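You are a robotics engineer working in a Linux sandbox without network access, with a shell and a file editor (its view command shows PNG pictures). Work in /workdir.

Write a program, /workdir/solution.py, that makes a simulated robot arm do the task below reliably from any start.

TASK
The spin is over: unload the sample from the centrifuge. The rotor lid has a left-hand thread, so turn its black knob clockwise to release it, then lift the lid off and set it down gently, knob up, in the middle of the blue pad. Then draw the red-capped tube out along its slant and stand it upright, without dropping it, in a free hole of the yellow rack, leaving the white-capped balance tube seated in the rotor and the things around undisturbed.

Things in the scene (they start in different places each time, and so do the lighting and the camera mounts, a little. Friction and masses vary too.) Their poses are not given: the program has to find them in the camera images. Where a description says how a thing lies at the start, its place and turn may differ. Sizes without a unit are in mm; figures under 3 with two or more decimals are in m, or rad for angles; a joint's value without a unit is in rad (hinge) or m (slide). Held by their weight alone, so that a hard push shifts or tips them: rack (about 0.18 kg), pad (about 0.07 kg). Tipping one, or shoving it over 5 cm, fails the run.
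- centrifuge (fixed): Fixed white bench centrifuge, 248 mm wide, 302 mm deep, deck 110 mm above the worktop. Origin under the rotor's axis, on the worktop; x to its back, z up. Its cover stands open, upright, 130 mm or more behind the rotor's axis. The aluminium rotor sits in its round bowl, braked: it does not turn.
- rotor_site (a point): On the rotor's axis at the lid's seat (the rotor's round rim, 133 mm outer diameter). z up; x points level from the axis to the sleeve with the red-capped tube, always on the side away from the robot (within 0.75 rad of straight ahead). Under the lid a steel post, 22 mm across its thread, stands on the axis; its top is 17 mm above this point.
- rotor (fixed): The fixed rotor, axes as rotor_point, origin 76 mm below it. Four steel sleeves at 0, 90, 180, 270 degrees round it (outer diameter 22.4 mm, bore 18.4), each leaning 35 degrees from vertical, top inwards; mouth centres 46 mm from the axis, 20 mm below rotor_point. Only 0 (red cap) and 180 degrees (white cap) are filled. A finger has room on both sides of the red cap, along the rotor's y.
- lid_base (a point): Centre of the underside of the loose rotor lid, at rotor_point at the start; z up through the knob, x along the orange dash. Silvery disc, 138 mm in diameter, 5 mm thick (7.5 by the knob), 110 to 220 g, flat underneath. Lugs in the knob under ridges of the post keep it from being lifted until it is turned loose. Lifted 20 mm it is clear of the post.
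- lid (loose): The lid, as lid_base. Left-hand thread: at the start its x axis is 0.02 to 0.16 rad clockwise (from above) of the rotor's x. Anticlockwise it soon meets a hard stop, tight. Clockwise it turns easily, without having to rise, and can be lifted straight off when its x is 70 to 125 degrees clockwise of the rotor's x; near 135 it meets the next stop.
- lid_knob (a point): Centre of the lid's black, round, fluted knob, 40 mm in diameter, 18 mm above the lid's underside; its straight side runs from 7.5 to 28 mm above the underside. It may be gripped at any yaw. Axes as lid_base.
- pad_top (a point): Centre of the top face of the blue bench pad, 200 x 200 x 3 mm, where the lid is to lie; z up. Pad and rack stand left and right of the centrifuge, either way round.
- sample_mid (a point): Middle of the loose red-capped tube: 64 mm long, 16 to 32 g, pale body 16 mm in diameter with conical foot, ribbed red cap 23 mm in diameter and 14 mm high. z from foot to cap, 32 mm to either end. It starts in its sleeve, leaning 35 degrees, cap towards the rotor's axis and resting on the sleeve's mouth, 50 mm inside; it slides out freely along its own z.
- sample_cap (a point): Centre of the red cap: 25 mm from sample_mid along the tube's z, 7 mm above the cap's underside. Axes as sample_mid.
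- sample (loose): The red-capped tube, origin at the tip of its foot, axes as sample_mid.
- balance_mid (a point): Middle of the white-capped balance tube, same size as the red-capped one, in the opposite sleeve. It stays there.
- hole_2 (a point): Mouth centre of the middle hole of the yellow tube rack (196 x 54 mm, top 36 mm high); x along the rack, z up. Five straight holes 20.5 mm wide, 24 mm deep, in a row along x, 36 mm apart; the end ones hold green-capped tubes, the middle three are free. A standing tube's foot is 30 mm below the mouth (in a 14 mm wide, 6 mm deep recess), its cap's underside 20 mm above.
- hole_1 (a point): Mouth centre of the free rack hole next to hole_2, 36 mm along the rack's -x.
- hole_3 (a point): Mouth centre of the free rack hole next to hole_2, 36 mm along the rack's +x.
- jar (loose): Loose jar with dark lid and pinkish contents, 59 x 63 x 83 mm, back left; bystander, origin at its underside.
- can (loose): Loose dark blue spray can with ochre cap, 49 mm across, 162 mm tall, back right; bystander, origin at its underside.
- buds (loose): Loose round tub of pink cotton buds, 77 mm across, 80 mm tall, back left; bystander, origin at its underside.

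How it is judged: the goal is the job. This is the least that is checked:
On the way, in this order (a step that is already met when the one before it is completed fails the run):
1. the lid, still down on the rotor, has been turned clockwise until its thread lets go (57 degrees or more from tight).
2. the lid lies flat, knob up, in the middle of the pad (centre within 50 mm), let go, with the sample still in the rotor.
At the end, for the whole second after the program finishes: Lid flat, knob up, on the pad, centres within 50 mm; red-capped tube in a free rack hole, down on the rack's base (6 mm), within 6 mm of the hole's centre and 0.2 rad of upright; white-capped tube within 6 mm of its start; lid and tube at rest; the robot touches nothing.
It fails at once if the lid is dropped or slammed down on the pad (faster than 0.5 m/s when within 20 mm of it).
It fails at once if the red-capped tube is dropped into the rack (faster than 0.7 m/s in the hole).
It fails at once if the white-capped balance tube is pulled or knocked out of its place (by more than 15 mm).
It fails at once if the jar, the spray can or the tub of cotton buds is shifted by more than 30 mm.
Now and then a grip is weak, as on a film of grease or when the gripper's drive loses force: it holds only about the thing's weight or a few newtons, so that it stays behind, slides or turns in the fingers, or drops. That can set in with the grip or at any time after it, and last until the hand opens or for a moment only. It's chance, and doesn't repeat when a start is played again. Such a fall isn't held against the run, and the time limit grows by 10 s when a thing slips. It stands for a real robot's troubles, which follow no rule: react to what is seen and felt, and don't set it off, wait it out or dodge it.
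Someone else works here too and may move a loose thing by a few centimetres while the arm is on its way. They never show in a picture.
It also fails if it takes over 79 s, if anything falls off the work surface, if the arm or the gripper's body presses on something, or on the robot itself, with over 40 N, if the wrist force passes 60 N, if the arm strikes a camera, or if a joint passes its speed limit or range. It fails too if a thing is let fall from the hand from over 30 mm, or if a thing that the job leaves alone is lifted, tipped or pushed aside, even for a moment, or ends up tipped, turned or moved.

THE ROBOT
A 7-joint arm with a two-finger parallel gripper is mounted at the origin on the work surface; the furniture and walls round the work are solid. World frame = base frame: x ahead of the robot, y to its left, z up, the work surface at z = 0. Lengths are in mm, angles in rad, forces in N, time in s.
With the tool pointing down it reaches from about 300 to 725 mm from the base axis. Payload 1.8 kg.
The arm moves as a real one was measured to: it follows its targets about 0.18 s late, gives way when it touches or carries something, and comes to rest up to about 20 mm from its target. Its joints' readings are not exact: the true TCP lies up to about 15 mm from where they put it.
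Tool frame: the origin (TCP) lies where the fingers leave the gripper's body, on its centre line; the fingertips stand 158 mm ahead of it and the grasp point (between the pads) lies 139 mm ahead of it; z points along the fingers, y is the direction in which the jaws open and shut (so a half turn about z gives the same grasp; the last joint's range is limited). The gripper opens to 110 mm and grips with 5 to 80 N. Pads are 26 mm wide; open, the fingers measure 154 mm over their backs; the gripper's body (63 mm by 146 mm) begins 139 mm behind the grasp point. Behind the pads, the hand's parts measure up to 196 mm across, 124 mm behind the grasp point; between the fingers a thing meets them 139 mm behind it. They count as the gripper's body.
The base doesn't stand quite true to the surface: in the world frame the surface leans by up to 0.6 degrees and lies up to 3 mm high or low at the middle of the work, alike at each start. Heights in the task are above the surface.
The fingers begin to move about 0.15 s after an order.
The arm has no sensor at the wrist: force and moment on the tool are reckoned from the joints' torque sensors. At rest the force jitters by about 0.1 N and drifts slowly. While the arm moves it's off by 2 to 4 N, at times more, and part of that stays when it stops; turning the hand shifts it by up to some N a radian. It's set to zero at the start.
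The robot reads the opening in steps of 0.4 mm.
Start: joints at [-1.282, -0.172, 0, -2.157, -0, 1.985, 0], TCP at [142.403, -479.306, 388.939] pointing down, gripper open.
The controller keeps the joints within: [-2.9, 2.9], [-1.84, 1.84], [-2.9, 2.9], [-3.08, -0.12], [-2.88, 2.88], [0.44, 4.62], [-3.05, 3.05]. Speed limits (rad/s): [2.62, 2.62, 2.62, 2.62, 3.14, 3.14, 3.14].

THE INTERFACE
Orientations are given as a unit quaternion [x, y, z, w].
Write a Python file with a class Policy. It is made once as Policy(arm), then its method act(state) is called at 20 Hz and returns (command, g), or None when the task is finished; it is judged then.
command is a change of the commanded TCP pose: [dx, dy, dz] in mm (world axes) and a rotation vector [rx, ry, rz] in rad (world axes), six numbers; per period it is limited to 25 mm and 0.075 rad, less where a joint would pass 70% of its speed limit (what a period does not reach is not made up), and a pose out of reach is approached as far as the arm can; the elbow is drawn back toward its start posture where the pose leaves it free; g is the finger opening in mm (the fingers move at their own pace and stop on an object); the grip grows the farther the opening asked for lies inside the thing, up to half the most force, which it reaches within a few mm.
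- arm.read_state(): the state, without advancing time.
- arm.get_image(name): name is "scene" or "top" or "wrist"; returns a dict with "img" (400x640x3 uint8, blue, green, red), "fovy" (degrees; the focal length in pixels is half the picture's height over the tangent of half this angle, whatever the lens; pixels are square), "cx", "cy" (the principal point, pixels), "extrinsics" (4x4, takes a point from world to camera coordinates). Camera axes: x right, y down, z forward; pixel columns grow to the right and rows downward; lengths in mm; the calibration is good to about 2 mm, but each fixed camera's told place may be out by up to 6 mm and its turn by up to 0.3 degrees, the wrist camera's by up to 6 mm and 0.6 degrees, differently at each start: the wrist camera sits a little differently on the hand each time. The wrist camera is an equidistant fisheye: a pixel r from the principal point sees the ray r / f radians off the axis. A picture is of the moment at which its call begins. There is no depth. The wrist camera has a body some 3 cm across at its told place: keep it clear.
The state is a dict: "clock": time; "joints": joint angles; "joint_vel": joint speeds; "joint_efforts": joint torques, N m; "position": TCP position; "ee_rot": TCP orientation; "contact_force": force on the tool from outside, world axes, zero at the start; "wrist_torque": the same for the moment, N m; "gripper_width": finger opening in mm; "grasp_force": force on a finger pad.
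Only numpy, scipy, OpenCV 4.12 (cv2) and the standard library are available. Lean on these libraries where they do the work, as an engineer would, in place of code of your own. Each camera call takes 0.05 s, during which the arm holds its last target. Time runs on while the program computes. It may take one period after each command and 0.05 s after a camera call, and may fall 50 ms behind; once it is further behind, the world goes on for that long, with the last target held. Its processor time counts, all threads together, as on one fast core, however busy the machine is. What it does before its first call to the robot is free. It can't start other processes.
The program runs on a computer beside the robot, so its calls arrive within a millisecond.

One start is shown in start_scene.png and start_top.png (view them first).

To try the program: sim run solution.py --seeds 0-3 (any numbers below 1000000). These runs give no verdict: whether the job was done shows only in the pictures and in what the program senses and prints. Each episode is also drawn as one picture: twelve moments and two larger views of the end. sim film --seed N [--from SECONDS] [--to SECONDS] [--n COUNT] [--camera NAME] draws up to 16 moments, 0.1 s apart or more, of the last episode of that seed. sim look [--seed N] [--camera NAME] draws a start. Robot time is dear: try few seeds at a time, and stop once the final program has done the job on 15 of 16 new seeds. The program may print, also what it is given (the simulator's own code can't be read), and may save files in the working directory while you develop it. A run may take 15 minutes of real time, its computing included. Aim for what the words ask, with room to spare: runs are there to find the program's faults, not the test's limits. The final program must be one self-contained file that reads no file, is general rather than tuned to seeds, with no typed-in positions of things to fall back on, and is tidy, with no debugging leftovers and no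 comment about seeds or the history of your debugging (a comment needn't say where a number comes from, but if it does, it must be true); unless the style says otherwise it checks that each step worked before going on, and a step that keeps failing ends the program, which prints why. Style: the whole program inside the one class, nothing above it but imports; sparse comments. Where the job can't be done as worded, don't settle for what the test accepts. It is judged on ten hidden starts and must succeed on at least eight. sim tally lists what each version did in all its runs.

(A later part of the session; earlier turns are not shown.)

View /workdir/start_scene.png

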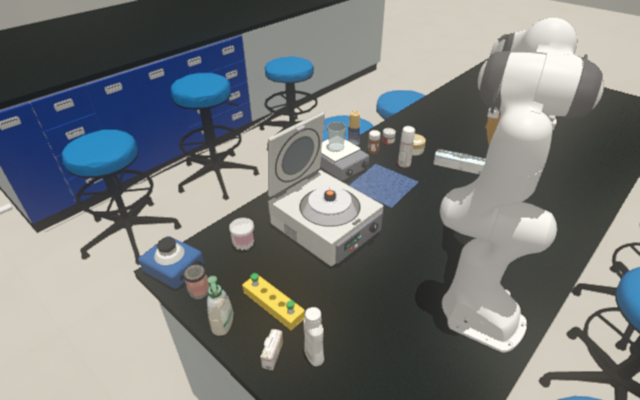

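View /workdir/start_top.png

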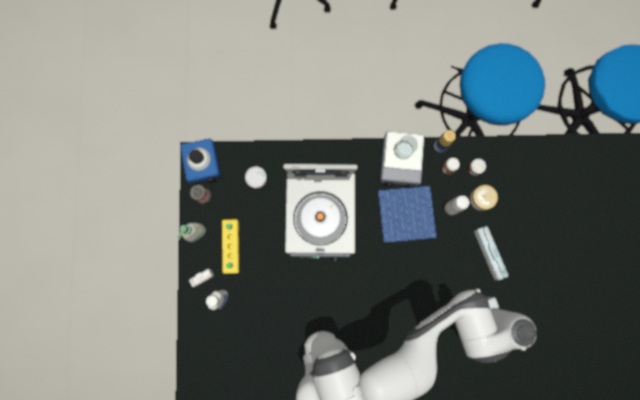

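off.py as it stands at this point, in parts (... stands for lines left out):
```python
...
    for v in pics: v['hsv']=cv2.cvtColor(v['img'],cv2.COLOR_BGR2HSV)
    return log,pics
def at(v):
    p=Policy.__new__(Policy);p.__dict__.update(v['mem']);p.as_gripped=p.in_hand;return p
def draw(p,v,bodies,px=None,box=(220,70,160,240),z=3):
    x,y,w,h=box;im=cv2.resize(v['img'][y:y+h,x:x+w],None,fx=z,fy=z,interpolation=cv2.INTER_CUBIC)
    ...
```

```bash
cd /workdir; cat > solution.py <<'E'
import itertools

import cv2
import numpy as np
from scipy.optimize import least_squares
from scipy.spatial import ConvexHull
from scipy.spatial.transform import Rotation


class Policy:
    """Unloads the centrifuge.

    Steps are generators that yield once per control period and return what went wrong, if anything.
    The hand's position is the point midway between the fingertips, as the joints report it. That is
    only locally true, so each thing is measured with the wrist camera just before it is touched.
    """

    UP = np.array([0.0, 0.0, 1.0])
    TIP = np.array([0.0, 0.0, 158.0])
    FLIP = Rotation.from_euler("x", np.pi)
    TRIES = 4

    # Hue, saturation and value bounds; a hue range may wrap round.
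    ORANGE = ((5, 95, 70), (30, 255, 255))
    DASH = ((5, 70, 60), (35, 255, 255))
    AMBER = ((10, 130, 45), (31, 255, 255))
    YELLOW = ((22, 100, 55), (38, 255, 255))
    BLUE = ((100, 55, 45), (122, 195, 255))
    RED = ((172, 150, 45), (9, 255, 255))
    BLURRED_RED = ((172, 95, 80), (9, 255, 255))

    MARK_RADIUS = 10.85  # orange disc on the knob
    MARK_HEIGHT = 31.0  # above the lid's underside
    KNOB_GRIP = 19.0  # fingertips below the disc
    LOOSE_TURN = np.radians(88)
    SEAT_HEIGHT = 131.0  # the rotor's rim above the worktop
    RING_RADIUS = 98.7  # black seal round the bowl
    RING_DEPTH = 24.0  # below the rotor's rim
    SLANT = np.radians(35)
    FOOT = 57.0  # from the cap's centre
    CAP = [(10.7, 6.8), (10.7, -6.8)]
    BODY = [(8, -7), (8, -44), (2, -FOOT)]

    # Modified Denavit-Hartenberg rows (a, d, alpha in quarter turns) and a rough model of the arm's give.
    LINKS = [(0, 333, 0), (0, 0, -1), (0, 316, 1), (82.5, 0, 1), (-82.5, 384, -1), (0, 0, 1), (88, 0, 1)]
    JOINT_STIFFNESS = np.diag([40.0, 30, 50, 25, 35, 25, 10])
    TOOL_STIFFNESS = np.diag([400e-6] * 3 + [13.0] * 3)
    JOINT_FRICTION = np.array([0.3, 1.15, 0.3, 1.05, 0.5, 0.7, 0.33])

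    # Points on the hand, from the fingertips: fingers, body, camera, wrist and the wrist's side bracket.
    HAND_POINTS = np.array([point for part in (
        ((-13, 13), (-30, 30), (-15,)),
        ((-13, 13), (-48, 0, 48), (-50,)),
        ((-13, 13), (-62, -20, 20, 62), (-85, -120)),
        ((-32, 32), (-80, -40, 0, 40, 80), (-143, -190, -235)),
        ((60, 98), (-10, 34), (-203, -240)),
        ((-46, 0, 46), (-46, 0, 46), (-260, -330)),
        ((68,), (68,), (-265,)),
    ) for point in itertools.product(*part)], float)

    def __init__(self, arm):
        cv2.setNumThreads(1)
        self.arm = arm
        self.state = arm.read_state()
        self.tip, self.hand = self.hand_pose(self.state)
        self.goal = (self.tip, self.hand)
        self.recent_goals = [self.goal] * 5
        self.commanded = (np.array(self.state["position"]), self.hand)
        self.error, self.bias, self.rubbing = np.zeros(6), np.zeros(6), np.zeros(7)
        self.compliant = False
        self.opening = 110.0
        self.mount = np.eye(4)
        self.overview = self.clutter = self.seat = self.pad = self.rack = None
        self.loose_yaw = self.as_gripped = self.in_hand = None
        self.steps = self.job()

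    def act(self, state):
        self.state = state
        self.tip, self.hand = self.hand_pose(state)
        try:
            next(self.steps)
        except StopIteration:
            return None
        except RuntimeError as reason:
            print(f"Stopped: {reason}.")
            return None
        return self.track(), self.opening

    def job(self):
        self.calibrate()
        self.survey()
        yield from self.unload_lid()
        yield from self.unload_tube()

    def report(self, trouble):
        print(f"{self.state['clock']:.1f} s: {trouble}.")

    # ---- the lid ----

    def unload_lid(self):
        mark = self.seat + self.UP * self.MARK_HEIGHT
        for _ in range(self.TRIES):
            trouble = (yield from self.take_lid(mark)) or (yield from self.lay_lid())
            if not trouble:
                return
            self.report(trouble)
            mark = yield from self.search_lid()
            if self.on_pad(mark):
                return
        raise RuntimeError(f"the lid could not be moved to the pad ({trouble})")

    def take_lid(self, mark):
        self.opening = 70.0
        grip = mark - self.UP * self.KNOB_GRIP
        yaw = next((yaw for yaw in (0.3, -0.6, 1.5, -1.5, 2.1, -2.1) if self.fits(grip, self.pointing(yaw))), None)
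        if yaw is None:
            raise RuntimeError("there is no room for the hand at the lid's knob")
        if np.linalg.norm(mark - self.tip) > 35:
            yield from self.travel(mark + self.UP * 50, self.pointing(yaw))
        mark, dash = self.see_lid(self.look("wrist"), mark)
        if mark is None:
            return "the knob is not where it was expected"
        if self.loose_yaw is None:
            if dash is None:
                return "the lid's dash is not in sight"
            self.seat, self.loose_yaw = mark - self.UP * self.MARK_HEIGHT, dash - self.LOOSE_TURN

        seated = np.linalg.norm(mark - self.UP * self.MARK_HEIGHT - self.seat) < 10
        yaw, turn = self.angles(self.goal[1])[0], 0.0
        if seated and dash is not None and abs(self.wrap(dash - self.loose_yaw)) > 0.12:
            turn = self.wrap(dash - self.loose_yaw)
            yaw = self.loose_yaw + turn + np.clip(-self.loose_yaw - turn / 2, -0.5, 0.5)
        yield from self.approach(mark + self.UP * 12, self.pointing(yaw))
        mark, _ = self.see_lid(self.look("wrist"), mark)
        if mark is None:
            return "the knob went out of sight"
        yield from self.reach(mark - self.UP * self.KNOB_GRIP, self.goal[1], -self.UP)
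        if not (yield from self.grip(27)):
            yield from self.let_go(70, 35)
            return "the fingers have no firm hold of the knob"

        if turn:
            yield from self.move(self.goal[0], self.pointing(yaw - turn))
            yield from self.pause(0.3)
            _, dash = self.see_lid(self.look("wrist"), mark)
            if dash is None or abs(self.wrap(dash - self.loose_yaw)) > 0.2:
                yield from self.let_go(70, 35)
                yield from self.approach(self.goal[0], self.pointing(self.loose_yaw + turn / 2))
                return "the lid did not turn with the hand"
        low = self.goal[0]
        stuck = yield from self.move(low + self.UP * 28, speed=35, until=self.pushed(-self.UP, 14))
        if stuck:
            yield from self.move(low, speed=35)
        if stuck or self.empty():
            yield from self.let_go(70, 35 if stuck else 10)
            return "the lid did not come up"
        self.compliant = False
        return None

    def lay_lid(self):
        self.survey_bench(self.look("top"))
        yield from self.travel(self.pad[:3] + self.UP * 160, self.pointing(0.0), until=self.empty)
        for clearance in (35, 10):
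            view = self.look("wrist")
            mark, _ = self.see_lid(view, self.tip + self.UP * self.KNOB_GRIP)
            if self.empty():
                return "the lid slipped out of the hand"
            self.see_pad(view)
            hold = self.UP * self.MARK_HEIGHT + (-self.UP * self.KNOB_GRIP if mark is None else view["tip"] - mark)
            yield from self.lower(self.pad[:3] + hold + self.UP * clearance, until=self.empty)
        if self.empty():
            return "the lid slipped out of the hand"

        # A lid that hangs askew touches early, and is pressed level before it is let go.
        self.compliant = True
        down = self.pad[:3] + hold
        touching, pressing = self.pushed(self.UP, 5), self.pushed(self.UP, 14)
        yield from self.move(down - self.UP * 22, speed=18,
                             until=lambda: pressing() or (touching() and self.tip[2] < down[2] + 5))
        yield from self.ease_off()
        yield from self.let_go(70, 45)
        view = self.look("wrist")
        self.see_pad(view)
        mark, _ = self.see_lid(view, self.pad[:3] + self.UP * self.MARK_HEIGHT)
        return None if self.on_pad(mark) else "the lid does not lie in the middle of the pad"

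    def on_pad(self, mark):
        if mark is None:
            return False
        offset = mark - self.pad[:3]
        return np.linalg.norm(offset[:2]) < 25 and abs(offset[2] - self.MARK_HEIGHT) < 12

    def search_lid(self):
        self.opening, self.compliant = 70.0, False
        yield from self.pause(0.6)
        for spot in (None, self.tip, self.pad, self.seat):
            if spot is not None:
                yield from self.travel(np.r_[spot[:2], 250], self.pointing(0.0), height=250)
            view = self.look("wrist")
            mark, _ = self.see_lid(view, self.tip - self.UP * 25, within=450)
            if mark is not None:
                self.see_pad(view)
                return mark
        for patch in self.knobs(self.look("top"), self.MARK_HEIGHT):
            if patch["halo"] > 120:
                return patch["place"]
        raise RuntimeError("the lid is nowhere to be seen with its knob up")

    # ---- the tube ----

    def unload_tube(self):
        fetch = self.draw_tube()
        for _ in range(self.TRIES):
            trouble = (yield from fetch) or (yield from self.stand_tube())
            if not trouble:
                return
            self.report(trouble)
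            fetch = yield from self.search_tube()
            if fetch is None:
                return
        raise RuntimeError(f"the tube could not be moved to the rack ({trouble})")

    def sleeve(self, yaw):
        """Cap centre and axis of a tube seated in the sleeve at this yaw."""
        axis = -self.pointing(yaw, self.SLANT).apply(self.UP)
        return self.seat + [46 * np.cos(yaw), 46 * np.sin(yaw), -20] + 7 * axis, axis

    def over_sleeve(self, yaw, distance):
        # A little steeper than the tube and off its centre, the fingers pass the post.
        cap, axis = self.sleeve(yaw)
        hand = self.pointing(yaw, self.SLANT - 0.1)
        return cap + axis * distance + hand.apply([2.5, 0, 0]), hand

    def draw_tube(self, yaw=None):
        self.opening = 44.0
        distances = (70, 22) if yaw is None else (22,)
        yaw = self.loose_yaw + self.LOOSE_TURN + 0.12 if yaw is None else yaw
        for distance in distances:
            yield from self.travel(*self.over_sleeve(yaw, distance))
            yaw = self.see_rotor(self.look("wrist"))
            if yaw is None:
                return "the red cap is not in its sleeve"
        cap, axis = self.sleeve(yaw)
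        yield from self.reach(*self.over_sleeve(yaw, -4), -axis)
        if not (yield from self.grip_cap(cap, axis)):
            return "the fingers have no firm hold of the cap"

        start, snagged = self.goal[0], self.pushed(-axis, 18)
        off_post = self.pointing(yaw, self.SLANT).apply([5, 0, 0])
        stuck = yield from self.move(start + axis * 30, speed=30, until=snagged)
        self.compliant = False
        if not (stuck or self.empty()):
            stuck = yield from self.move(start + axis * 58 + off_post, speed=30, until=snagged)
        if stuck:
            yield from self.move(start, speed=30, until=self.pushed(axis, 25))
        if stuck or self.empty():
            yield from self.let_go(44, 25)
            return "the tube did not come out"
        return None

    def grip_cap(self, cap, axis):
        if not (yield from self.grip(15)):
            yield from self.let_go(44, 40)
            return False
        cap, axis = self.hand.inv().apply([cap - self.tip, axis])
        self.in_hand = self.as_gripped = (cap * [1, 0, 1], np.arctan2(axis[0], -axis[2]))
        return True

    @staticmethod
    def swung(swing):
        """Axis, in the hand's frame, of a tube that has this angle to the fingers."""
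        return np.array([np.sin(swing), 0, -np.cos(swing)])

    def over_hole(self, yaw, clearance):
        """Pose of the hand that holds the tube upright, its foot this far above the middle hole's mouth."""
        cap, swing = self.in_hand
        hand = self.pointing(yaw, np.clip(self.as_gripped[1], swing - 0.04, swing + 0.04))
        return self.rack[:3] + self.UP * clearance - hand.apply(cap - self.FOOT * self.swung(swing)), hand

    def rack_yaw(self):
        """The hand goes side-on to the centrifuge, where it is narrowest, or else wherever it fits."""
        yaws = np.sign(self.rack[1] - self.seat[1]) * np.radians([90, 60, 120, 150, 30, 0, -30, -60, -90, -120])
        for yaw in yaws:
            if self.fits(*self.over_hole(yaw, -30)):
                return yaw
        if abs(self.in_hand[1]) > 0.3:
            raise RuntimeError("there is no room for the hand to stand the tube up")
        return yaws[0]

    def stand_tube(self):
        for attempt in range(self.TRIES):
            yaw, swing = self.rack_yaw(), self.in_hand[1]
            yield from self.travel(*self.over_hole(yaw, 80 + 10 * attempt), height=230, until=self.empty)
            trouble = None
            for clearance in (24, 8, 5):
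                if self.empty():
                    return "the tube slipped out of the hand"
                view = self.look("wrist")
                if not self.see_rack(view):
                    trouble = "the rack is not in sight"
                    break
                if clearance < 24:
                    self.see_held_tube(view)
                if abs(self.in_hand[1] - swing) > 0.2:
                    trouble = "the tube has turned in the fingers"
                    break
                yield from self.lower(*self.over_hole(yaw, clearance), until=self.empty)
            trouble = trouble or (yield from self.insert_tube(yaw))
            if not trouble:
                yield from self.let_go(44, 55)
                return None if self.see_racked(self.look("wrist")) else "the tube does not stand in the rack"
            self.report(trouble)
            yield from self.move(self.goal[0] + self.UP * 60)
        raise RuntimeError(trouble)

    def insert_tube(self, yaw):
        blocked = self.pushed(self.UP, 5)
        yield from self.move(*self.over_hole(yaw, -44), speed=24, until=lambda: blocked() or self.empty())
        yield from self.ease_off()
        if self.empty() or self.tip[2] < self.over_hole(yaw, -19)[0][2]:
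            return None
        return "the tube did not enter the hole"

    def search_tube(self):
        """The step that fetches the tube from where it is now, or None if it stands in the rack."""
        self.opening, self.compliant = 44.0, False
        yield from self.pause(0.6)
        yaw = self.angles(self.goal[1])[0]
        for spot in (None, self.tip):
            if spot is not None:
                yield from self.move(np.r_[spot[:2], 230])
                yield from self.approach(self.goal[0], self.pointing(yaw))
            view = self.look("wrist")
            if self.see_racked(view):
                return None
            if np.linalg.norm((self.tip - self.seat)[:2]) < 70:
                sleeve_yaw = self.see_rotor(view)
                if sleeve_yaw is not None:
                    return self.draw_tube(sleeve_yaw)
        cap, _ = self.see_lying_tube(view, self.tip, within=450)
        if cap is not None:
            return self.pick_up_tube(cap)

        yield from self.travel(np.r_[self.pad[:2], 230], self.pointing(0.0), height=230)
        red_before = cv2.dilate(self.colour_mask(self.overview, self.BLURRED_RED), None, iterations=2)
        for patch in self.blobs(self.look("top"), self.BLURRED_RED, 12):
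            if not red_before[patch["mask"] > 0].any() and np.linalg.norm(patch["place"] - self.pad[:3]) > 40:
                return self.pick_up_tube(patch["place"] + self.UP * self.ground(patch["place"]))
        raise RuntimeError("the tube has fallen out of sight")

    def pick_up_tube(self, cap):
        yaw = np.pi / 2 * np.sign(cap[1] - self.seat[1])
        for _ in range(2):
            hover = next((cap + self.UP * rise for rise in (90, 150, 210)
                          if self.fits(cap + self.UP * rise, self.pointing(yaw))), None)
            if hover is None or np.linalg.norm((cap - self.seat)[:2]) < self.RING_RADIUS:
                raise RuntimeError("the tube has fallen where the hand cannot get at it")
            if np.linalg.norm(hover - self.tip) > 30:
                yield from self.travel(hover, self.pointing(yaw), height=230)
            cap, heading = self.see_lying_tube(self.look("wrist"), cap, within=150)
            if cap is None:
                return "the fallen tube is not where it was expected"

        # Taken at a slant from its cap's end, the tube can be stood up with the hand at a slant.
        hands = [self.pointing(self.wrap(heading + about), sign * np.radians(tilt))
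                 for tilt in (45, 35, 25) for about, sign in ((0, 1), (np.pi, -1))]
        past_cap = np.array([4 * np.cos(heading), 4 * np.sin(heading), -2.5])
        hand = next((hand for hand in hands if self.fits(cap + past_cap, hand)), None)
        if hand is None:
            raise RuntimeError("there is no room for the hand at the fallen tube")
        yield from self.travel(cap + self.UP * 30, hand)
        cap, _ = self.see_lying_tube(self.look("wrist"), cap, within=25)
        if cap is None:
            return "the fallen tube has rolled on"
        yield from self.reach(cap + past_cap, hand, -self.UP)
        if not (yield from self.grip_cap(cap, self.lying(heading))):
            return "the fingers have no firm hold of the cap"
        self.compliant = False
        return None

    def lying(self, heading):
        """Axis of a tube that rests on its cap's edge and its shoulder, foot towards heading."""
        return -self.pointing(heading, np.radians(85)).apply(self.UP)

    # ---- room for the hand ----

    def ground(self, points):
        """Height of the deck or the worktop below points."""
        behind, aside, _ = (points - self.seat).T
        worktop = sorted([(self.pad[1], self.pad[2] - 3), (self.rack[1], self.rack[2] - 36)])
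        on_deck = (np.abs(aside) < 135) & (np.abs(behind - 25) < 160)
        return np.where(on_deck, 110, np.interp(points.T[1], *zip(*worktop)))

    def fits(self, tip, hand):
        """Whether the arm can take this pose without the hand meeting anything."""
        wrist = tip + hand.apply([0, 0, -348])
        twist = self.angles(hand)[0] - np.arctan2(wrist[1], wrist[0])
        if not 300 < np.linalg.norm(wrist[:2]) < 780 or abs(twist) > 2.6:
            return False
        points = tip + hand.apply(self.HAND_POINTS)
        behind, aside, _ = (points - self.seat).T
        along, across, _ = Rotation.from_euler("z", -self.rack[3]).apply(points - self.rack[:3]).T
        pixels = np.float32(self.project(self.overview, points))[None]
        obstacles = [
            (True, self.ground(points)),
            ((np.abs(aside) < 140) & (np.abs(behind - 160) < 42), 385),  # open cover
            ((np.abs(along) < 100) & (np.abs(across) < 29), 38),  # rack
            (np.hypot(np.abs(along) - 72, across) < 20, 72),  # its green-capped tubes
            (cv2.remap(self.clutter, pixels, None, cv2.INTER_NEAREST)[0] > 0, 190),
        ]
        return not any(np.any(over & (points[:, 2] < height)) for over, height in obstacles)

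    # ---- moving ----

    def hand_pose(self, state):
        hand = Rotation.from_quat(state["ee_rot"])
        return state["position"] + hand.apply(self.TIP), hand

    def pointing(self, yaw, tilt=0.0, roll=0.0):
        """Hand with its camera side facing yaw and its fingers tilted that way from straight down."""
        return Rotation.from_euler("ZYX", [yaw, -tilt, roll]) * self.FLIP

    def angles(self, hand):
        return (hand * self.FLIP).as_euler("ZYX") * [1, -1, 1]

    @staticmethod
    def wrap(angle):
        return (angle + np.pi) % (2 * np.pi) - np.pi

    @staticmethod
    def difference(to, start):
        return np.r_[to[0] - start[0], (to[1] * start[1].inv()).as_rotvec()]

    def jacobian(self, point):
        frame, origin, columns = np.eye(3), np.zeros(3), []
        for (a, d, alpha), angle in zip(self.LINKS, self.state["joints"]):
            origin = origin + frame[:, 0] * a
            frame = frame @ Rotation.from_euler("XZ", [alpha * np.pi / 2, angle]).as_matrix()
            origin = origin + frame[:, 2] * d
            columns.append(np.r_[np.cross(frame[:, 2], point - origin), frame[:, 2]])
        return np.transpose(columns)

    def track(self):
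        """Command that makes the hand follow self.goal: feedback plus a lead against joint friction."""
        self.recent_goals = self.recent_goals[1:] + [self.goal]
        before, self.error = self.error, self.difference(self.recent_goals[0], (self.tip, self.hand))
        advance = self.difference(self.goal, self.recent_goals[-2])
        speedup = advance - self.difference(self.recent_goals[-2], self.recent_goals[-3])
        bound = np.repeat([6.0, 0.02], 3)
        before, error = np.clip([before, self.error], -bound, bound) * (not self.compliant)
        change = error - before
        if np.all(np.abs(self.difference(self.goal, self.recent_goals[0])) < 2.5 * bound):
            self.bias = np.clip(self.bias + 0.08 * error, -3 * bound, 3 * bound)

        at_tip, at_tcp = self.jacobian(self.tip), self.jacobian(self.state["position"])
        wanted = np.linalg.pinv(at_tip) @ (150 * error + 750 * change + 1000 * advance)
        self.rubbing = np.clip(self.rubbing + wanted, -1, 1)
        stiffness = self.JOINT_STIFFNESS + at_tcp.T @ self.TOOL_STIFFNESS @ at_tcp
        lead = self.bias + 0.3 * error + change + 2.5 * np.clip(speedup, -bound / 2, bound / 2)
        lead += at_tip @ np.linalg.solve(stiffness, self.rubbing * self.JOINT_FRICTION)

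        hand = Rotation.from_rotvec(lead[3:]) * self.goal[1]
        step = self.difference((self.goal[0] + lead[:3] - hand.apply(self.TIP), hand), self.commanded)
        step /= max(1.0, np.linalg.norm(step[:3]) / 25, np.linalg.norm(step[3:]) / 0.075)
        self.commanded = (self.commanded[0] + step[:3], Rotation.from_rotvec(step[3:]) * self.commanded[1])
        return step

    def move(self, tip, hand=None, speed=130, until=None):
        """Straight, minimum-jerk move. Returns True if `until` cut it short."""
        start, first = self.goal[0], self.angles(self.goal[1])
        last = first if hand is None else self.angles(hand)
        length, angle = np.linalg.norm(tip - start), np.linalg.norm(last - first)
        seconds = max(length / speed, np.sqrt(length / 110), angle / 0.75, np.sqrt(angle))
        for u in np.linspace(0, 1, int(seconds * 20) + 2)[1:]:
            share = u ** 3 * (10 - 15 * u + 6 * u * u)
            self.goal = (start + share * (tip - start), self.pointing(*(first + share * (last - first))))
            yield
            if until and until():
                return True
        return False

    def approach(self, tip, hand=None, until=None):
        """Moves and comes to rest, stopping short if the hand lands on something."""
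        landed = self.pushed(self.UP, 12)
        if not (yield from self.move(tip, hand, until=lambda: landed() or (until and until()))):
            yield from self.settle(2.0)
        elif landed():
            yield from self.ease_off()

    def travel(self, tip, hand, height=200, until=None):
        """Goes up, across in front of the open cover, and down, unless the target is close by."""
        start = self.goal[0]
        distance = np.linalg.norm((tip - start)[:2])
        if distance > 60 or (hand * self.goal[1].inv()).magnitude() > 0.7:
            first, last = (np.r_[end[:2], max(end[2], height)] for end in (start, tip))
            crosses = distance > 60 and min(start[1], tip[1]) - 160 < self.seat[1] < max(start[1], tip[1]) + 160
            front = [self.seat[0] + 30 if crosses else np.inf, np.inf, np.inf]
            route = (first, None), (np.minimum(first, front), None), (np.minimum(last, front), hand), (last, hand)
            for corner, facing in route:
                if (yield from self.move(corner, facing, speed=245, until=until)):
                    return
        yield from self.approach(tip, hand, until)

    def lower(self, tip, hand=None, until=None):
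        """Lines up above the target before going down to it."""
        if np.linalg.norm((tip - self.goal[0])[:2]) > 8:
            yield from self.move(np.r_[tip[:2], max(tip[2], self.goal[0][2])], hand, until=until)
        yield from self.approach(tip, hand, until)

    def reach(self, tip, hand, direction):
        """Lines the open fingers up with a thing and slides them over it, stopping if they touch."""
        lined_up = tip - direction * ((tip - self.goal[0]) @ direction)
        if np.linalg.norm(lined_up - self.goal[0]) > 4:
            yield from self.move(lined_up, hand)
        if (yield from self.move(tip, hand, speed=35, until=self.pushed(-direction, 9))):
            yield from self.move(self.tip - 2 * direction)
        yield from self.settle(1.0)

    def ease_off(self):
        yield from self.move(np.r_[self.goal[0][:2], max(self.tip[2] + 0.5, self.goal[0][2])])

    def settle(self, tolerance):
        yield from self.pause(0.3)
        for _ in range(20):
            if np.linalg.norm(self.error[:3]) < tolerance:
                return
            yield

    @staticmethod
    def pause(seconds):
        for _ in range(round(seconds * 20)):
            yield

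    def pushed(self, direction, newtons):
        """Test for a force on the hand that has grown by this much from now on."""
        before = np.array(self.state["contact_force"])
        return lambda: (self.state["contact_force"] - before) @ direction > newtons

    def empty(self):
        return self.state["gripper_width"] < self.opening + 1.5 and self.state["grasp_force"] < 1

    def grip(self, opening):
        self.opening, self.compliant = opening, True
        yield from self.pause(0.6)
        return self.state["grasp_force"] > 8

    def let_go(self, opening, retreat):
        self.opening = opening
        yield from self.pause(0.5)
        self.compliant = False
        yield from self.move(self.tip - self.hand.apply(self.UP) * retreat)
        yield from self.pause(0.25)

    # ---- pictures ----

    def look(self, name):
        state = self.arm.read_state()
        view = dict(self.arm.get_image(name))
        view["hsv"] = cv2.cvtColor(view["img"], cv2.COLOR_BGR2HSV)
        view["f"] = view["img"].shape[0] / 2 / np.tan(np.radians(view["fovy"] / 2))
        view["centre"] = np.array([view["cx"], view["cy"]])
        view["fisheye"] = name == "wrist"
        view["tip"], view["hand"] = self.hand_pose(state)
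        view["width"] = state["gripper_width"]
        pose = np.linalg.inv(view["extrinsics"]) @ (self.mount if name == "wrist" else np.eye(4))
        view["axes"], view["origin"] = pose[:3, :3], pose[:3, 3]
        view["hidden"] = np.zeros(view["img"].shape[:2], np.uint8)
        if name == "wrist":
            profile = [(-0.8, 1.5), (5, 1.5), (23, -40), (36, -80), (46, -125), (-0.8, -135)]
            for side in (-1, 1):
                view["hidden"] |= self.silhouette(view, self.finger(view, side, profile, 14.2))
        return view

    @staticmethod
    def project(view, points):
        local = (np.atleast_2d(points) - view["origin"]) @ view["axes"]
        radius = np.linalg.norm(local[:, :2], axis=1, keepdims=True) + 1e-9
        reach = np.arctan2(radius, local[:, 2:]) if view["fisheye"] else radius / local[:, 2:]
        return view["centre"] + view["f"] * reach * local[:, :2] / radius

    @staticmethod
    def rectify(view, pixels):
        flat = (np.atleast_2d(pixels) - view["centre"]) / view["f"]
        radius = np.linalg.norm(flat, axis=1, keepdims=True) + 1e-9
        return flat * np.tan(radius) / radius if view["fisheye"] else flat

    def on_level(self, view, pixels, height):
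        flat = self.rectify(view, pixels)
        rays = np.c_[flat, np.ones(len(flat))] @ view["axes"].T
        return view["origin"] + rays * (height - view["origin"][2]) / np.minimum(rays[:, 2:], -1e-3)

    def silhouette(self, view, points):
        hull = cv2.convexHull(np.int32(self.project(view, points) * 16))
        return cv2.fillConvexPoly(np.zeros_like(view["hidden"]), hull, 255, shift=4)

    @staticmethod
    def pixels_of(mask):
        return np.argwhere(mask)[:, ::-1]

    @staticmethod
    def colour_mask(view, colour):
        low, high = colour
        spans = [(low[0], high[0])] if low[0] <= high[0] else [(low[0], 180), (0, high[0])]
        masks = [cv2.inRange(view["hsv"], (a, *low[1:]), (b, *high[1:])) for a, b in spans]
        return np.bitwise_or.reduce(masks) & ~view["hidden"]

    def blobs(self, view, colour, height, least=12):
        """Patches of a colour, with the place and area they would have at the given height."""
        count, labels, stats, centres = cv2.connectedComponentsWithStats(self.colour_mask(view, colour))
        found = []
        for i in range(1, count):
            if stats[i, cv2.CC_STAT_AREA] >= least:
                place, right, below = self.on_level(view, centres[i] + [(0, 0), (1, 0), (0, 1)], height)
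                area = stats[i, cv2.CC_STAT_AREA] * np.linalg.norm(np.cross(right - place, below - place))
                found.append({"mask": np.uint8(labels == i), "pixel": centres[i], "place": place, "area": area})
        return found

    def rectangle(self, view, mask, height):
        """Centre and yaw of the long side of a patch lying at the given height."""
        points = self.on_level(view, self.pixels_of(mask), height)
        centre, size, degrees = cv2.minAreaRect(np.ascontiguousarray(points[:, :2], np.float32))
        return np.r_[centre, height, np.radians(degrees + 90 * (size[0] < size[1]))]

    @staticmethod
    def outline(view, mask, lacking=0):
        """Sub-pixel boundary, away from the fingers, of a patch with more red than the lacking channel."""
        x, y, w, h = cv2.boundingRect(cv2.dilate(mask, None, iterations=3))
        mask, crop = mask[y:y + h, x:x + w], np.float32(view["img"][y:y + h, x:x + w])
        excess = np.maximum(crop[:, :, 2] - crop[:, :, lacking], 0) * cv2.dilate(mask, None)
        share = np.maximum(excess / (cv2.dilate(excess, None, iterations=2) + 1), cv2.erode(mask, None))
        fine = np.uint8(cv2.resize(share, None, fx=3, fy=3) > 0.5)
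        contours, _ = cv2.findContours(fine, cv2.RETR_EXTERNAL, cv2.CHAIN_APPROX_NONE)
        pixels = (np.vstack(contours)[:, 0] - 1) / 3 + (x, y)
        column, row = np.int32(pixels.round()).T
        pixels = pixels[cv2.dilate(view["hidden"], None, iterations=2)[row, column] == 0]
        return pixels[::len(pixels) // 200 + 1]

    # ---- shapes and their fit ----

    @staticmethod
    def finger(view, side, profile, half_width=13.0):
        points = [(x, side * (view["width"] / 2 + y), z) for y, z in profile for x in (-half_width, half_width)]
        return view["tip"] + view["hand"].apply(points)

    @staticmethod
    def lathe(centre, axis, profile):
        """Points on rings, given as (radius, distance along the axis)."""
        angles = np.linspace(0, 2 * np.pi, 32, endpoint=False)
        across = np.cross(axis, np.eye(3)[np.argmin(np.abs(axis))])
        across /= np.linalg.norm(across)
        ring = np.outer(np.cos(angles), across) + np.outer(np.sin(angles), np.cross(axis, across))
        return np.vstack([centre + axis * along + ring * radius for radius, along in profile])

    @staticmethod
    def block(pose, length, width, height):
        """Corners of a box whose top face has its centre and yaw at pose."""
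        corners = itertools.product((-length / 2, length / 2), (-width / 2, width / 2), (0, -height))
        return pose[:3] + Rotation.from_euler("z", pose[3]).apply(list(corners))

    def outside(self, view, pixels, flat_points):
        """Signed distances, in pixels, from the convex hull of rectified points."""
        sides = ConvexHull(flat_points, qhull_options="QJ").equations
        return view["f"] * (self.rectify(view, pixels) @ sides[:, :2].T + sides[:, 2]).max(axis=1)

    def misfit(self, view, pixels, points):
        local = (points - view["origin"]) @ view["axes"]
        return self.outside(view, pixels, local[:, :2] / local[:, 2:])

    def fit(self, view, pixels, model, guess, spread, slack=1.5, swell=0.0):
        """Parameters of a convex model that match an outline, and the share of the outline that agrees."""
        if len(pixels) < 15:
            return guess, 0.0

        def gaps(step):
            return self.misfit(view, pixels, model(guess + step * spread)) - swell

        def residuals(step, scale):
            gap = gaps(step) / scale
            return np.r_[scale * np.sign(gap) * np.sqrt(np.log1p(gap ** 2)), step]

        step = np.zeros(len(guess))
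        for scale in (3 * slack, slack / 2):
            step = least_squares(residuals, step, ftol=1e-3, max_nfev=20, args=(scale,)).x
        return guess + step * spread, np.mean(np.abs(gaps(step)) < slack)

    # ---- finding things ----

    def calibrate(self):
        """Corrects the wrist camera's mounting so that the fingertips appear where they are."""
        view = self.look("wrist")
        view["hidden"][:] = 0
        patches = self.blobs(view, self.AMBER, 0, least=2500)
        edge = np.vstack([self.outline(view, patch["mask"]) for patch in patches] or [np.empty((0, 2))])
        wedges = [self.finger(view, side, [(0, 0), (1.5, 0), (37.5, -70), (0, -70)]) for side in (-1, 1)]
        tips = [wedge[:2].mean(axis=0) for wedge in wedges]

        def remount(step):
            self.mount[:3, :3] = Rotation.from_rotvec(0.005 * step[3:]).as_matrix()
            self.mount[:3, 3] = 5 * step[:3]
            return dict(view, axes=view["axes"] @ self.mount[:3, :3],
                        origin=view["origin"] + view["axes"] @ self.mount[:3, 3])

        def residuals(step, near):
            moved = remount(step)
            return np.concatenate([self.misfit(moved, *pair) for pair in zip(near, wedges)] + [0.5 * step])

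        step = np.zeros(6)
        for _ in range(2):
            near = [edge[np.linalg.norm(edge - self.project(remount(step), tip), axis=1) < 45] for tip in tips]
            if min(map(len, near)) < 10:
                raise RuntimeError("the wrist camera does not see the fingertips")
            step = least_squares(residuals, step, loss="soft_l1", f_scale=0.5, ftol=1e-4, args=(near,)).x
        remount(step)

    def survey(self):
        self.overview = self.look("top")
        marks = self.knobs(self.overview, self.SEAT_HEIGHT + self.MARK_HEIGHT)
        if not marks:
            raise RuntimeError("the lid is not in the overhead picture")
        self.seat = max(marks, key=lambda patch: patch["halo"])["place"] - self.UP * self.MARK_HEIGHT
        self.survey_bench(self.overview)

    def survey_bench(self, view):
        """Rough places of the pad and the rack. Whatever else stays bright on the worktop is clutter."""
        for patch in self.blobs(view, self.BLUE, 3):
            if 36000 < patch["area"] < 52000 and np.linalg.norm(patch["place"]) < 850:
                self.pad = self.rectangle(view, patch["mask"], 3)
        for patch in self.blobs(view, self.YELLOW, 36):
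            if 8000 < patch["area"] < 18000 and self.rack is None:
                self.rack = self.rectangle(view, patch["mask"], 36)
        if self.pad is None or self.rack is None:
            raise RuntimeError("the rack or the pad is not in the overhead picture")
        bright = cv2.inRange(view["hsv"], (0, 0, 95), (180, 255, 255))
        for pose, size in ((self.pad, (225, 225, 3)), (self.rack, (220, 80, 36)),
                           (np.r_[self.seat + [25, 0, 0], 0], (350, 300, self.SEAT_HEIGHT))):
            bright &= ~self.silhouette(view, self.block(pose, *size))
        bright = cv2.dilate(cv2.erode(bright, None), None, iterations=4)
        self.clutter = bright if self.clutter is None else self.clutter & bright

    def see_block(self, view, colour, pose, size):
        """Pose of a coloured box near where it was last seen, and whether it was seen now."""
        masks = [patch["mask"] for patch in self.blobs(view, colour, pose[2], least=150)
                 if np.linalg.norm(patch["place"] - pose[:3]) < 135]
        if not masks:
            return pose, False
        # Glare spreads the colour over the worktop, but only weakly and without sharp edges.
        mask, chroma = np.bitwise_or.reduce(masks), np.ptp(view["img"], axis=2)
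        strong = np.percentile(chroma[mask > 0], 90)
        mask = cv2.morphologyEx(mask * (chroma > 0.3 * strong), cv2.MORPH_OPEN, None)
        near = cv2.dilate(mask, None) > cv2.dilate(view["hidden"], None, iterations=2)
        edges = cv2.Canny(cv2.resize(chroma, None, fx=3, fy=3, interpolation=cv2.INTER_CUBIC),
                          0.35 * strong, 0.6 * strong, L2gradient=True)
        pixels = (self.pixels_of(edges & cv2.resize(np.uint8(near), edges.shape[::-1])) - 1) / 3
        if len(pixels) < 100:
            return pose, False
        pixels = pixels[self.outside(view, pixels, self.rectify(view, pixels)) > -2]
        best, best_share = pose, 0.6
        for guess in (self.rectangle(view, mask, pose[2]), pose):
            found, share = self.fit(view, pixels[::len(pixels) // 300 + 1], lambda x: self.block(x, *size),
                                    guess, [30, 30, 8, 0.3], swell=0.5)
            if share > best_share and abs(found[2] - size[2]) < 20:
                best, best_share = found, share
            if best_share > 0.85:
                break
        return best, best is not pose

    def see_pad(self, view):
        self.pad, seen = self.see_block(view, self.BLUE, self.pad, (200, 200, 3))
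        return seen

    def see_rack(self, view):
        self.rack, seen = self.see_block(view, self.YELLOW, self.rack, (196, 54, 36))
        return seen

    def knobs(self, view, height):
        """Orange patches with the black knob round them and the silvery lid round that."""
        found, whiteness = [], view["img"].min(axis=2)
        for patch in self.blobs(view, self.ORANGE, height):
            radius = np.sqrt(cv2.countNonZero(patch["mask"]) / np.pi)
            if radius > 25 or max(cv2.boundingRect(patch["mask"])[2:]) > 3.2 * radius:
                continue
            polar = cv2.warpPolar(whiteness, (50, 48), tuple(patch["pixel"]), 5 * radius,
                                  cv2.INTER_LINEAR + cv2.WARP_FILL_OUTLIERS)
            knob, lid = polar[:, 10:16], polar[:, 30:40]
            if np.percentile(lid, 75) > 1.4 * np.median(knob, axis=0).min() + 20:
                found.append(dict(patch, halo=np.percentile(lid, 30)))
        return found

    def see_lid(self, view, expected, within=60):
        """Centre of the knob's orange disc and yaw of the lid's dash; None for what is not seen."""
        patches = sorted(self.knobs(view, expected[2]), key=lambda patch: np.linalg.norm(patch["place"] - expected))
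        for patch in patches[:3]:
            mark, share = self.fit(view, self.outline(view, patch["mask"]),
                                   lambda x: self.lathe(x, self.UP, [(self.MARK_RADIUS, 0)]), patch["place"], within)
            if share > 0.7 and np.linalg.norm(mark - expected) < within and mark[2] > 0:
                pixels = self.pixels_of(self.colour_mask(view, self.DASH))
                spokes = (self.on_level(view, pixels, mark[2] - self.MARK_HEIGHT + 5) - mark)[:, :2]
                spokes = spokes[np.abs(np.linalg.norm(spokes, axis=1) - 52) < 12]
                return mark, np.arctan2(*np.median(spokes, axis=0)[::-1]) if len(spokes) > 10 else None
        return None, None

    def see_ring(self, view):
        """Updates the rotor's place from the black seal round its bowl."""
        value = view["hsv"][:, :, 2]
        dip = cv2.morphologyEx(value, cv2.MORPH_BLACKHAT, np.ones((9, 9), np.uint8))
        pixels = self.pixels_of((dip > 30) & (dip > 0.8 * value) & (view["hidden"] == 0))
        guess = self.seat - self.UP * self.RING_DEPTH
        radii = np.linalg.norm(self.on_level(view, pixels, guess[2]) - guess, axis=1)
        pixels = pixels[np.abs(radii - self.RING_RADIUS) < 18]
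        centre, share = self.fit(view, pixels[::len(pixels) // 500 + 1],
                                 lambda x: self.lathe(x, self.UP, [(self.RING_RADIUS, 0)]), guess, 15, slack=3.0)
        if share > 0.6:
            self.seat = centre + self.UP * self.RING_DEPTH

    def see_rotor(self, view):
        """Yaw of the sleeve in which the red-capped tube is seated, or None."""
        self.see_ring(view)
        for patch in self.blobs(view, self.RED, self.sleeve(0)[0][2], least=100):
            spoke = patch["place"] - self.seat
            yaw = np.arctan2(spoke[1], spoke[0])
            if np.linalg.norm(patch["place"] - self.sleeve(yaw)[0]) < 6 and abs(yaw) < 1.0:
                return yaw
        return None

    def paleness(self, view, cap_mask):
        """Positive where a tube's body may be, negative where it is not, zero where it would be hidden."""
        dimmest = int(0.6 * min(np.percentile(view["hsv"][:, :, 2][cap_mask > 0], 20), 130))
        evidence = (self.colour_mask(view, ((0, 0, dimmest), (180, 100, 255))) > 0) - 0.5
        return evidence * ((view["hidden"] | cv2.dilate(cap_mask, None)) == 0)

    def see_held_tube(self, view):
        """Updates how far the tube has slid and swung between the fingers."""
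        def shape(cap, swing, profile):
            return view["tip"] + view["hand"].apply(self.lathe(cap, self.swung(swing), profile))

        for patch in self.blobs(view, self.RED, view["tip"][2], least=150):
            if np.linalg.norm(patch["place"] - view["tip"]) < 30:
                cap, swing = self.as_gripped
                cap, _ = self.fit(view, self.outline(view, patch["mask"], lacking=1),
                                  lambda x: shape(x, self.in_hand[1], self.CAP), cap, [0.6, 0.05, 0.6])
                evidence = self.paleness(view, patch["mask"])
                swing += max(0.1 * np.sinh(np.linspace(-3, 3, 61)), key=lambda extra: (
                    evidence[self.silhouette(view, shape(cap, swing + extra, self.BODY)) > 0].sum() - 40 * abs(extra)))
                self.in_hand = (cap, swing)

    def see_lying_tube(self, view, expected, within):
        """Cap centre of a tube lying on the worktop or the deck and the heading of its foot, or None twice."""
        edges = cv2.morphologyEx(view["hsv"][:, :, 2], cv2.MORPH_GRADIENT, None).clip(0, 40)

        def likeness(cap, heading, evidence):
            body = self.silhouette(view, self.lathe(cap, self.lying(heading), self.BODY))
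            return cv2.mean(evidence, body)[0] + cv2.mean(edges, body - cv2.erode(body, None))[0] / 40

        best, best_score = (None, None), 0.6
        for patch in self.blobs(view, self.RED, 0, least=50):
            raised = self.on_level(view, patch["pixel"], 121)[0]
            place = self.on_level(view, patch["pixel"], self.ground(raised) + 11.5)[0]
            if np.linalg.norm(place - expected) > within:
                continue
            evidence = self.paleness(view, patch["mask"])
            score, heading = max((likeness(place, h, evidence), h) for h in np.radians(np.arange(-180, 180, 3)))
            cap, share = self.fit(view, self.outline(view, patch["mask"], lacking=1),
                                  lambda x: self.lathe(x, self.lying(heading), self.CAP), place, [5, 5, 0.3])
            if share > 0.6 and score > best_score:
                best, best_score = (cap, heading), score
        return best

    def see_racked(self, view):
        if np.linalg.norm((view["tip"] - self.rack[:3])[:2]) > 150:
            return False
        self.see_rack(view)
        caps = self.rack[:3] + np.outer([-36, 0, 36], [np.cos(self.rack[3]), np.sin(self.rack[3]), 0]) + self.UP * 27
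        return any(np.linalg.norm(caps - patch["place"], axis=1).min() < 11
                   for patch in self.blobs(view, self.RED, caps[0, 2], least=100))
E
sed -i "s/('seat','pad','rack','in_hand')/('seat','pad','rack','in_hand','as_gripped','clutter')/" harness.txt
sed -i "s/;p.as_gripped=p.in_hand;return p/\n    if isinstance(p.in_hand,np.ndarray): p.as_gripped=p.in_hand=(p.in_hand[0]*[1,0,1],np.arcsin(p.in_hand[1,0]))\n    return p/" off.py
cat > t7.py <<'E'
from off import *
import sys
ims=[]
for n in sys.argv[1:]:
    log,pics=load(n);q=Policy.__new__(Policy);q.pad=q.rack=q.clutter=None;tops=[v for v in pics if v['cam']=='top'];q.look=lambda n:tops[0];q.survey();q.survey_bench(tops[1])
    im=tops[0]['img'].copy();im[q.clutter>0,1]=0;ims.append(im[100:400,140:560]);o=[];g=None
    for v in pics:
        p=at(v)
        if v['cam']!='wrist':continue
        if g is None:g=p.in_hand
        if v['tag'][:4] in('take','lay_'): m,d=p.see_lid(v,v['tip']-[0,0,10]);o.append('m%.0f'%(m[2] if v['width']>50 else m[2]-v['tip'][2]))
        if v['tag'][:3]=='lay': o.append('p%d:%.0f'%(p.see_pad(v),p.pad[2]))
        if v['tag'][:5]=='stand' and v['width']<30:
            p.as_gripped=p.in_hand=g;ok=p.see_rack(v);p.see_held_tube(v);o.append('r%d:%.0f(%.1f %.1f %.2f)'%(ok,p.rack[2],*p.in_hand[0][::2],p.in_hand[1]))
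    q.in_hand=q.as_gripped=g
    print(n,q.fits(q.seat+[0,0,12],q.pointing(.3)),round(q.rack_yaw(),2),q.fits(*q.over_hole(q.rack_yaw(),-30)),*o)
sheet(ims,4)
E
python3 t7.py 0 1 2 3 4 5 6 7 8 9 10
```

View /workdir/m.png

```text
0 True -1.05 True m163 m163 m18 m17 p1:-2 m17 p1:-2 m31 p1:-2 r1:36(-4.6 -6.8 -0.07) r1:38(-4.5 -6.8 -0.07) r1:38(-4.5 -6.4 -0.09) r1:39(-4.6 -6.6 0.06)
1 True -1.05 True m160 m161 m21 m21 p1:-1 m21 p1:-1 m29 p1:-1 r1:37(-4.9 -4.6 -0.08) r1:37(-5.0 -4.6 -0.08) r1:38(-5.0 -4.6 -0.07) r1:38(-5.0 -4.6 -0.06)
2 True 1.57 True m163 m163 m17 m17 p1:-2 m16 p1:-2 m30 p1:-2 r1:35(-4.0 -7.2 -0.08) r1:36(-4.0 -7.2 -0.08) r1:37(-4.0 -7.0 -0.08) r1:37(-4.1 -7.0 0.06)
3 True 1.05 True m163 m162 m20 m20 p1:3 m20 p1:3 m36 p1:3 r1:32(-3.6 -4.5 -0.06) r1:32(-3.5 -4.3 -0.04) r1:32(-3.5 -4.3 -0.03)
4 True 1.57 True m159 m159 m20 m20 p1:-1 m20 p1:-1 m28 p1:-1 r1:33(-4.7 -3.2 -0.08) r1:34(-4.7 -3.1 -0.07) r1:35(-4.7 -3.1 -0.07)
5 True -1.57 True m161 m161 m19 m19 p1:2 m19 p1:2 m33 p1:1 r1:30(-4.7 -3.2 -0.06) r1:31(-4.6 -2.7 -0.07) r1:31(-4.6 -2.7 -0.05)
6 True 1.57 True m164 m163 m19 m20 p1:-3 m20 p1:-2 m31 p1:-2 r1:35(-4.6 -3.7 -0.07) r1:36(-4.5 -3.5 -0.07) r1:36(-4.5 -3.5 -0.07) r1:36(-4.5 -3.5 -0.07) r1:37(-4.5 -3.5 -0.06) r1:36(-4.5 -3.5 -0.07) r1:35(-4.5 -3.5 -0.06) r1:36(-4.5 -3.5 -0.06) r1:35(-4.5 -3.5 -0.06)
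7 True 1.57 True m163 m163 m18 m18 p1:-2 m18 p1:-1 m31 p1:-1 r1:33(-3.6 -4.1 -0.08) r1:35(-3.6 -3.7 -0.08) r1:35(-3.6 -3.8 -0.07)
8 True 1.57 True m163 m163 m19 m19 p1:-3 m19 p1:-2 m30 p1:-2 r1:34(-5.0 -3.7 -0.08) r1:36(-5.0 -3.5 -0.08) r1:37(-5.0 -3.6 -0.08)
9 True -1.57 True m160 m161 m20 m21 p1:2 m20 p1:2 m32 p1:1 r1:30(-2.8 -2.1 -0.09) r1:31(-5.0 -2.9 -0.13) r1:30(-2.7 -2.1 -0.07)
10 True -1.57 True m163 m164 m19 m20 p1:3 m20 p1:3 m35 p1:2 r1:33(-4.9 -3.5 -0.08) r1:32(-4.8 -3.2 -0.07) r1:32(-4.9 -3.1 -0.07)
```

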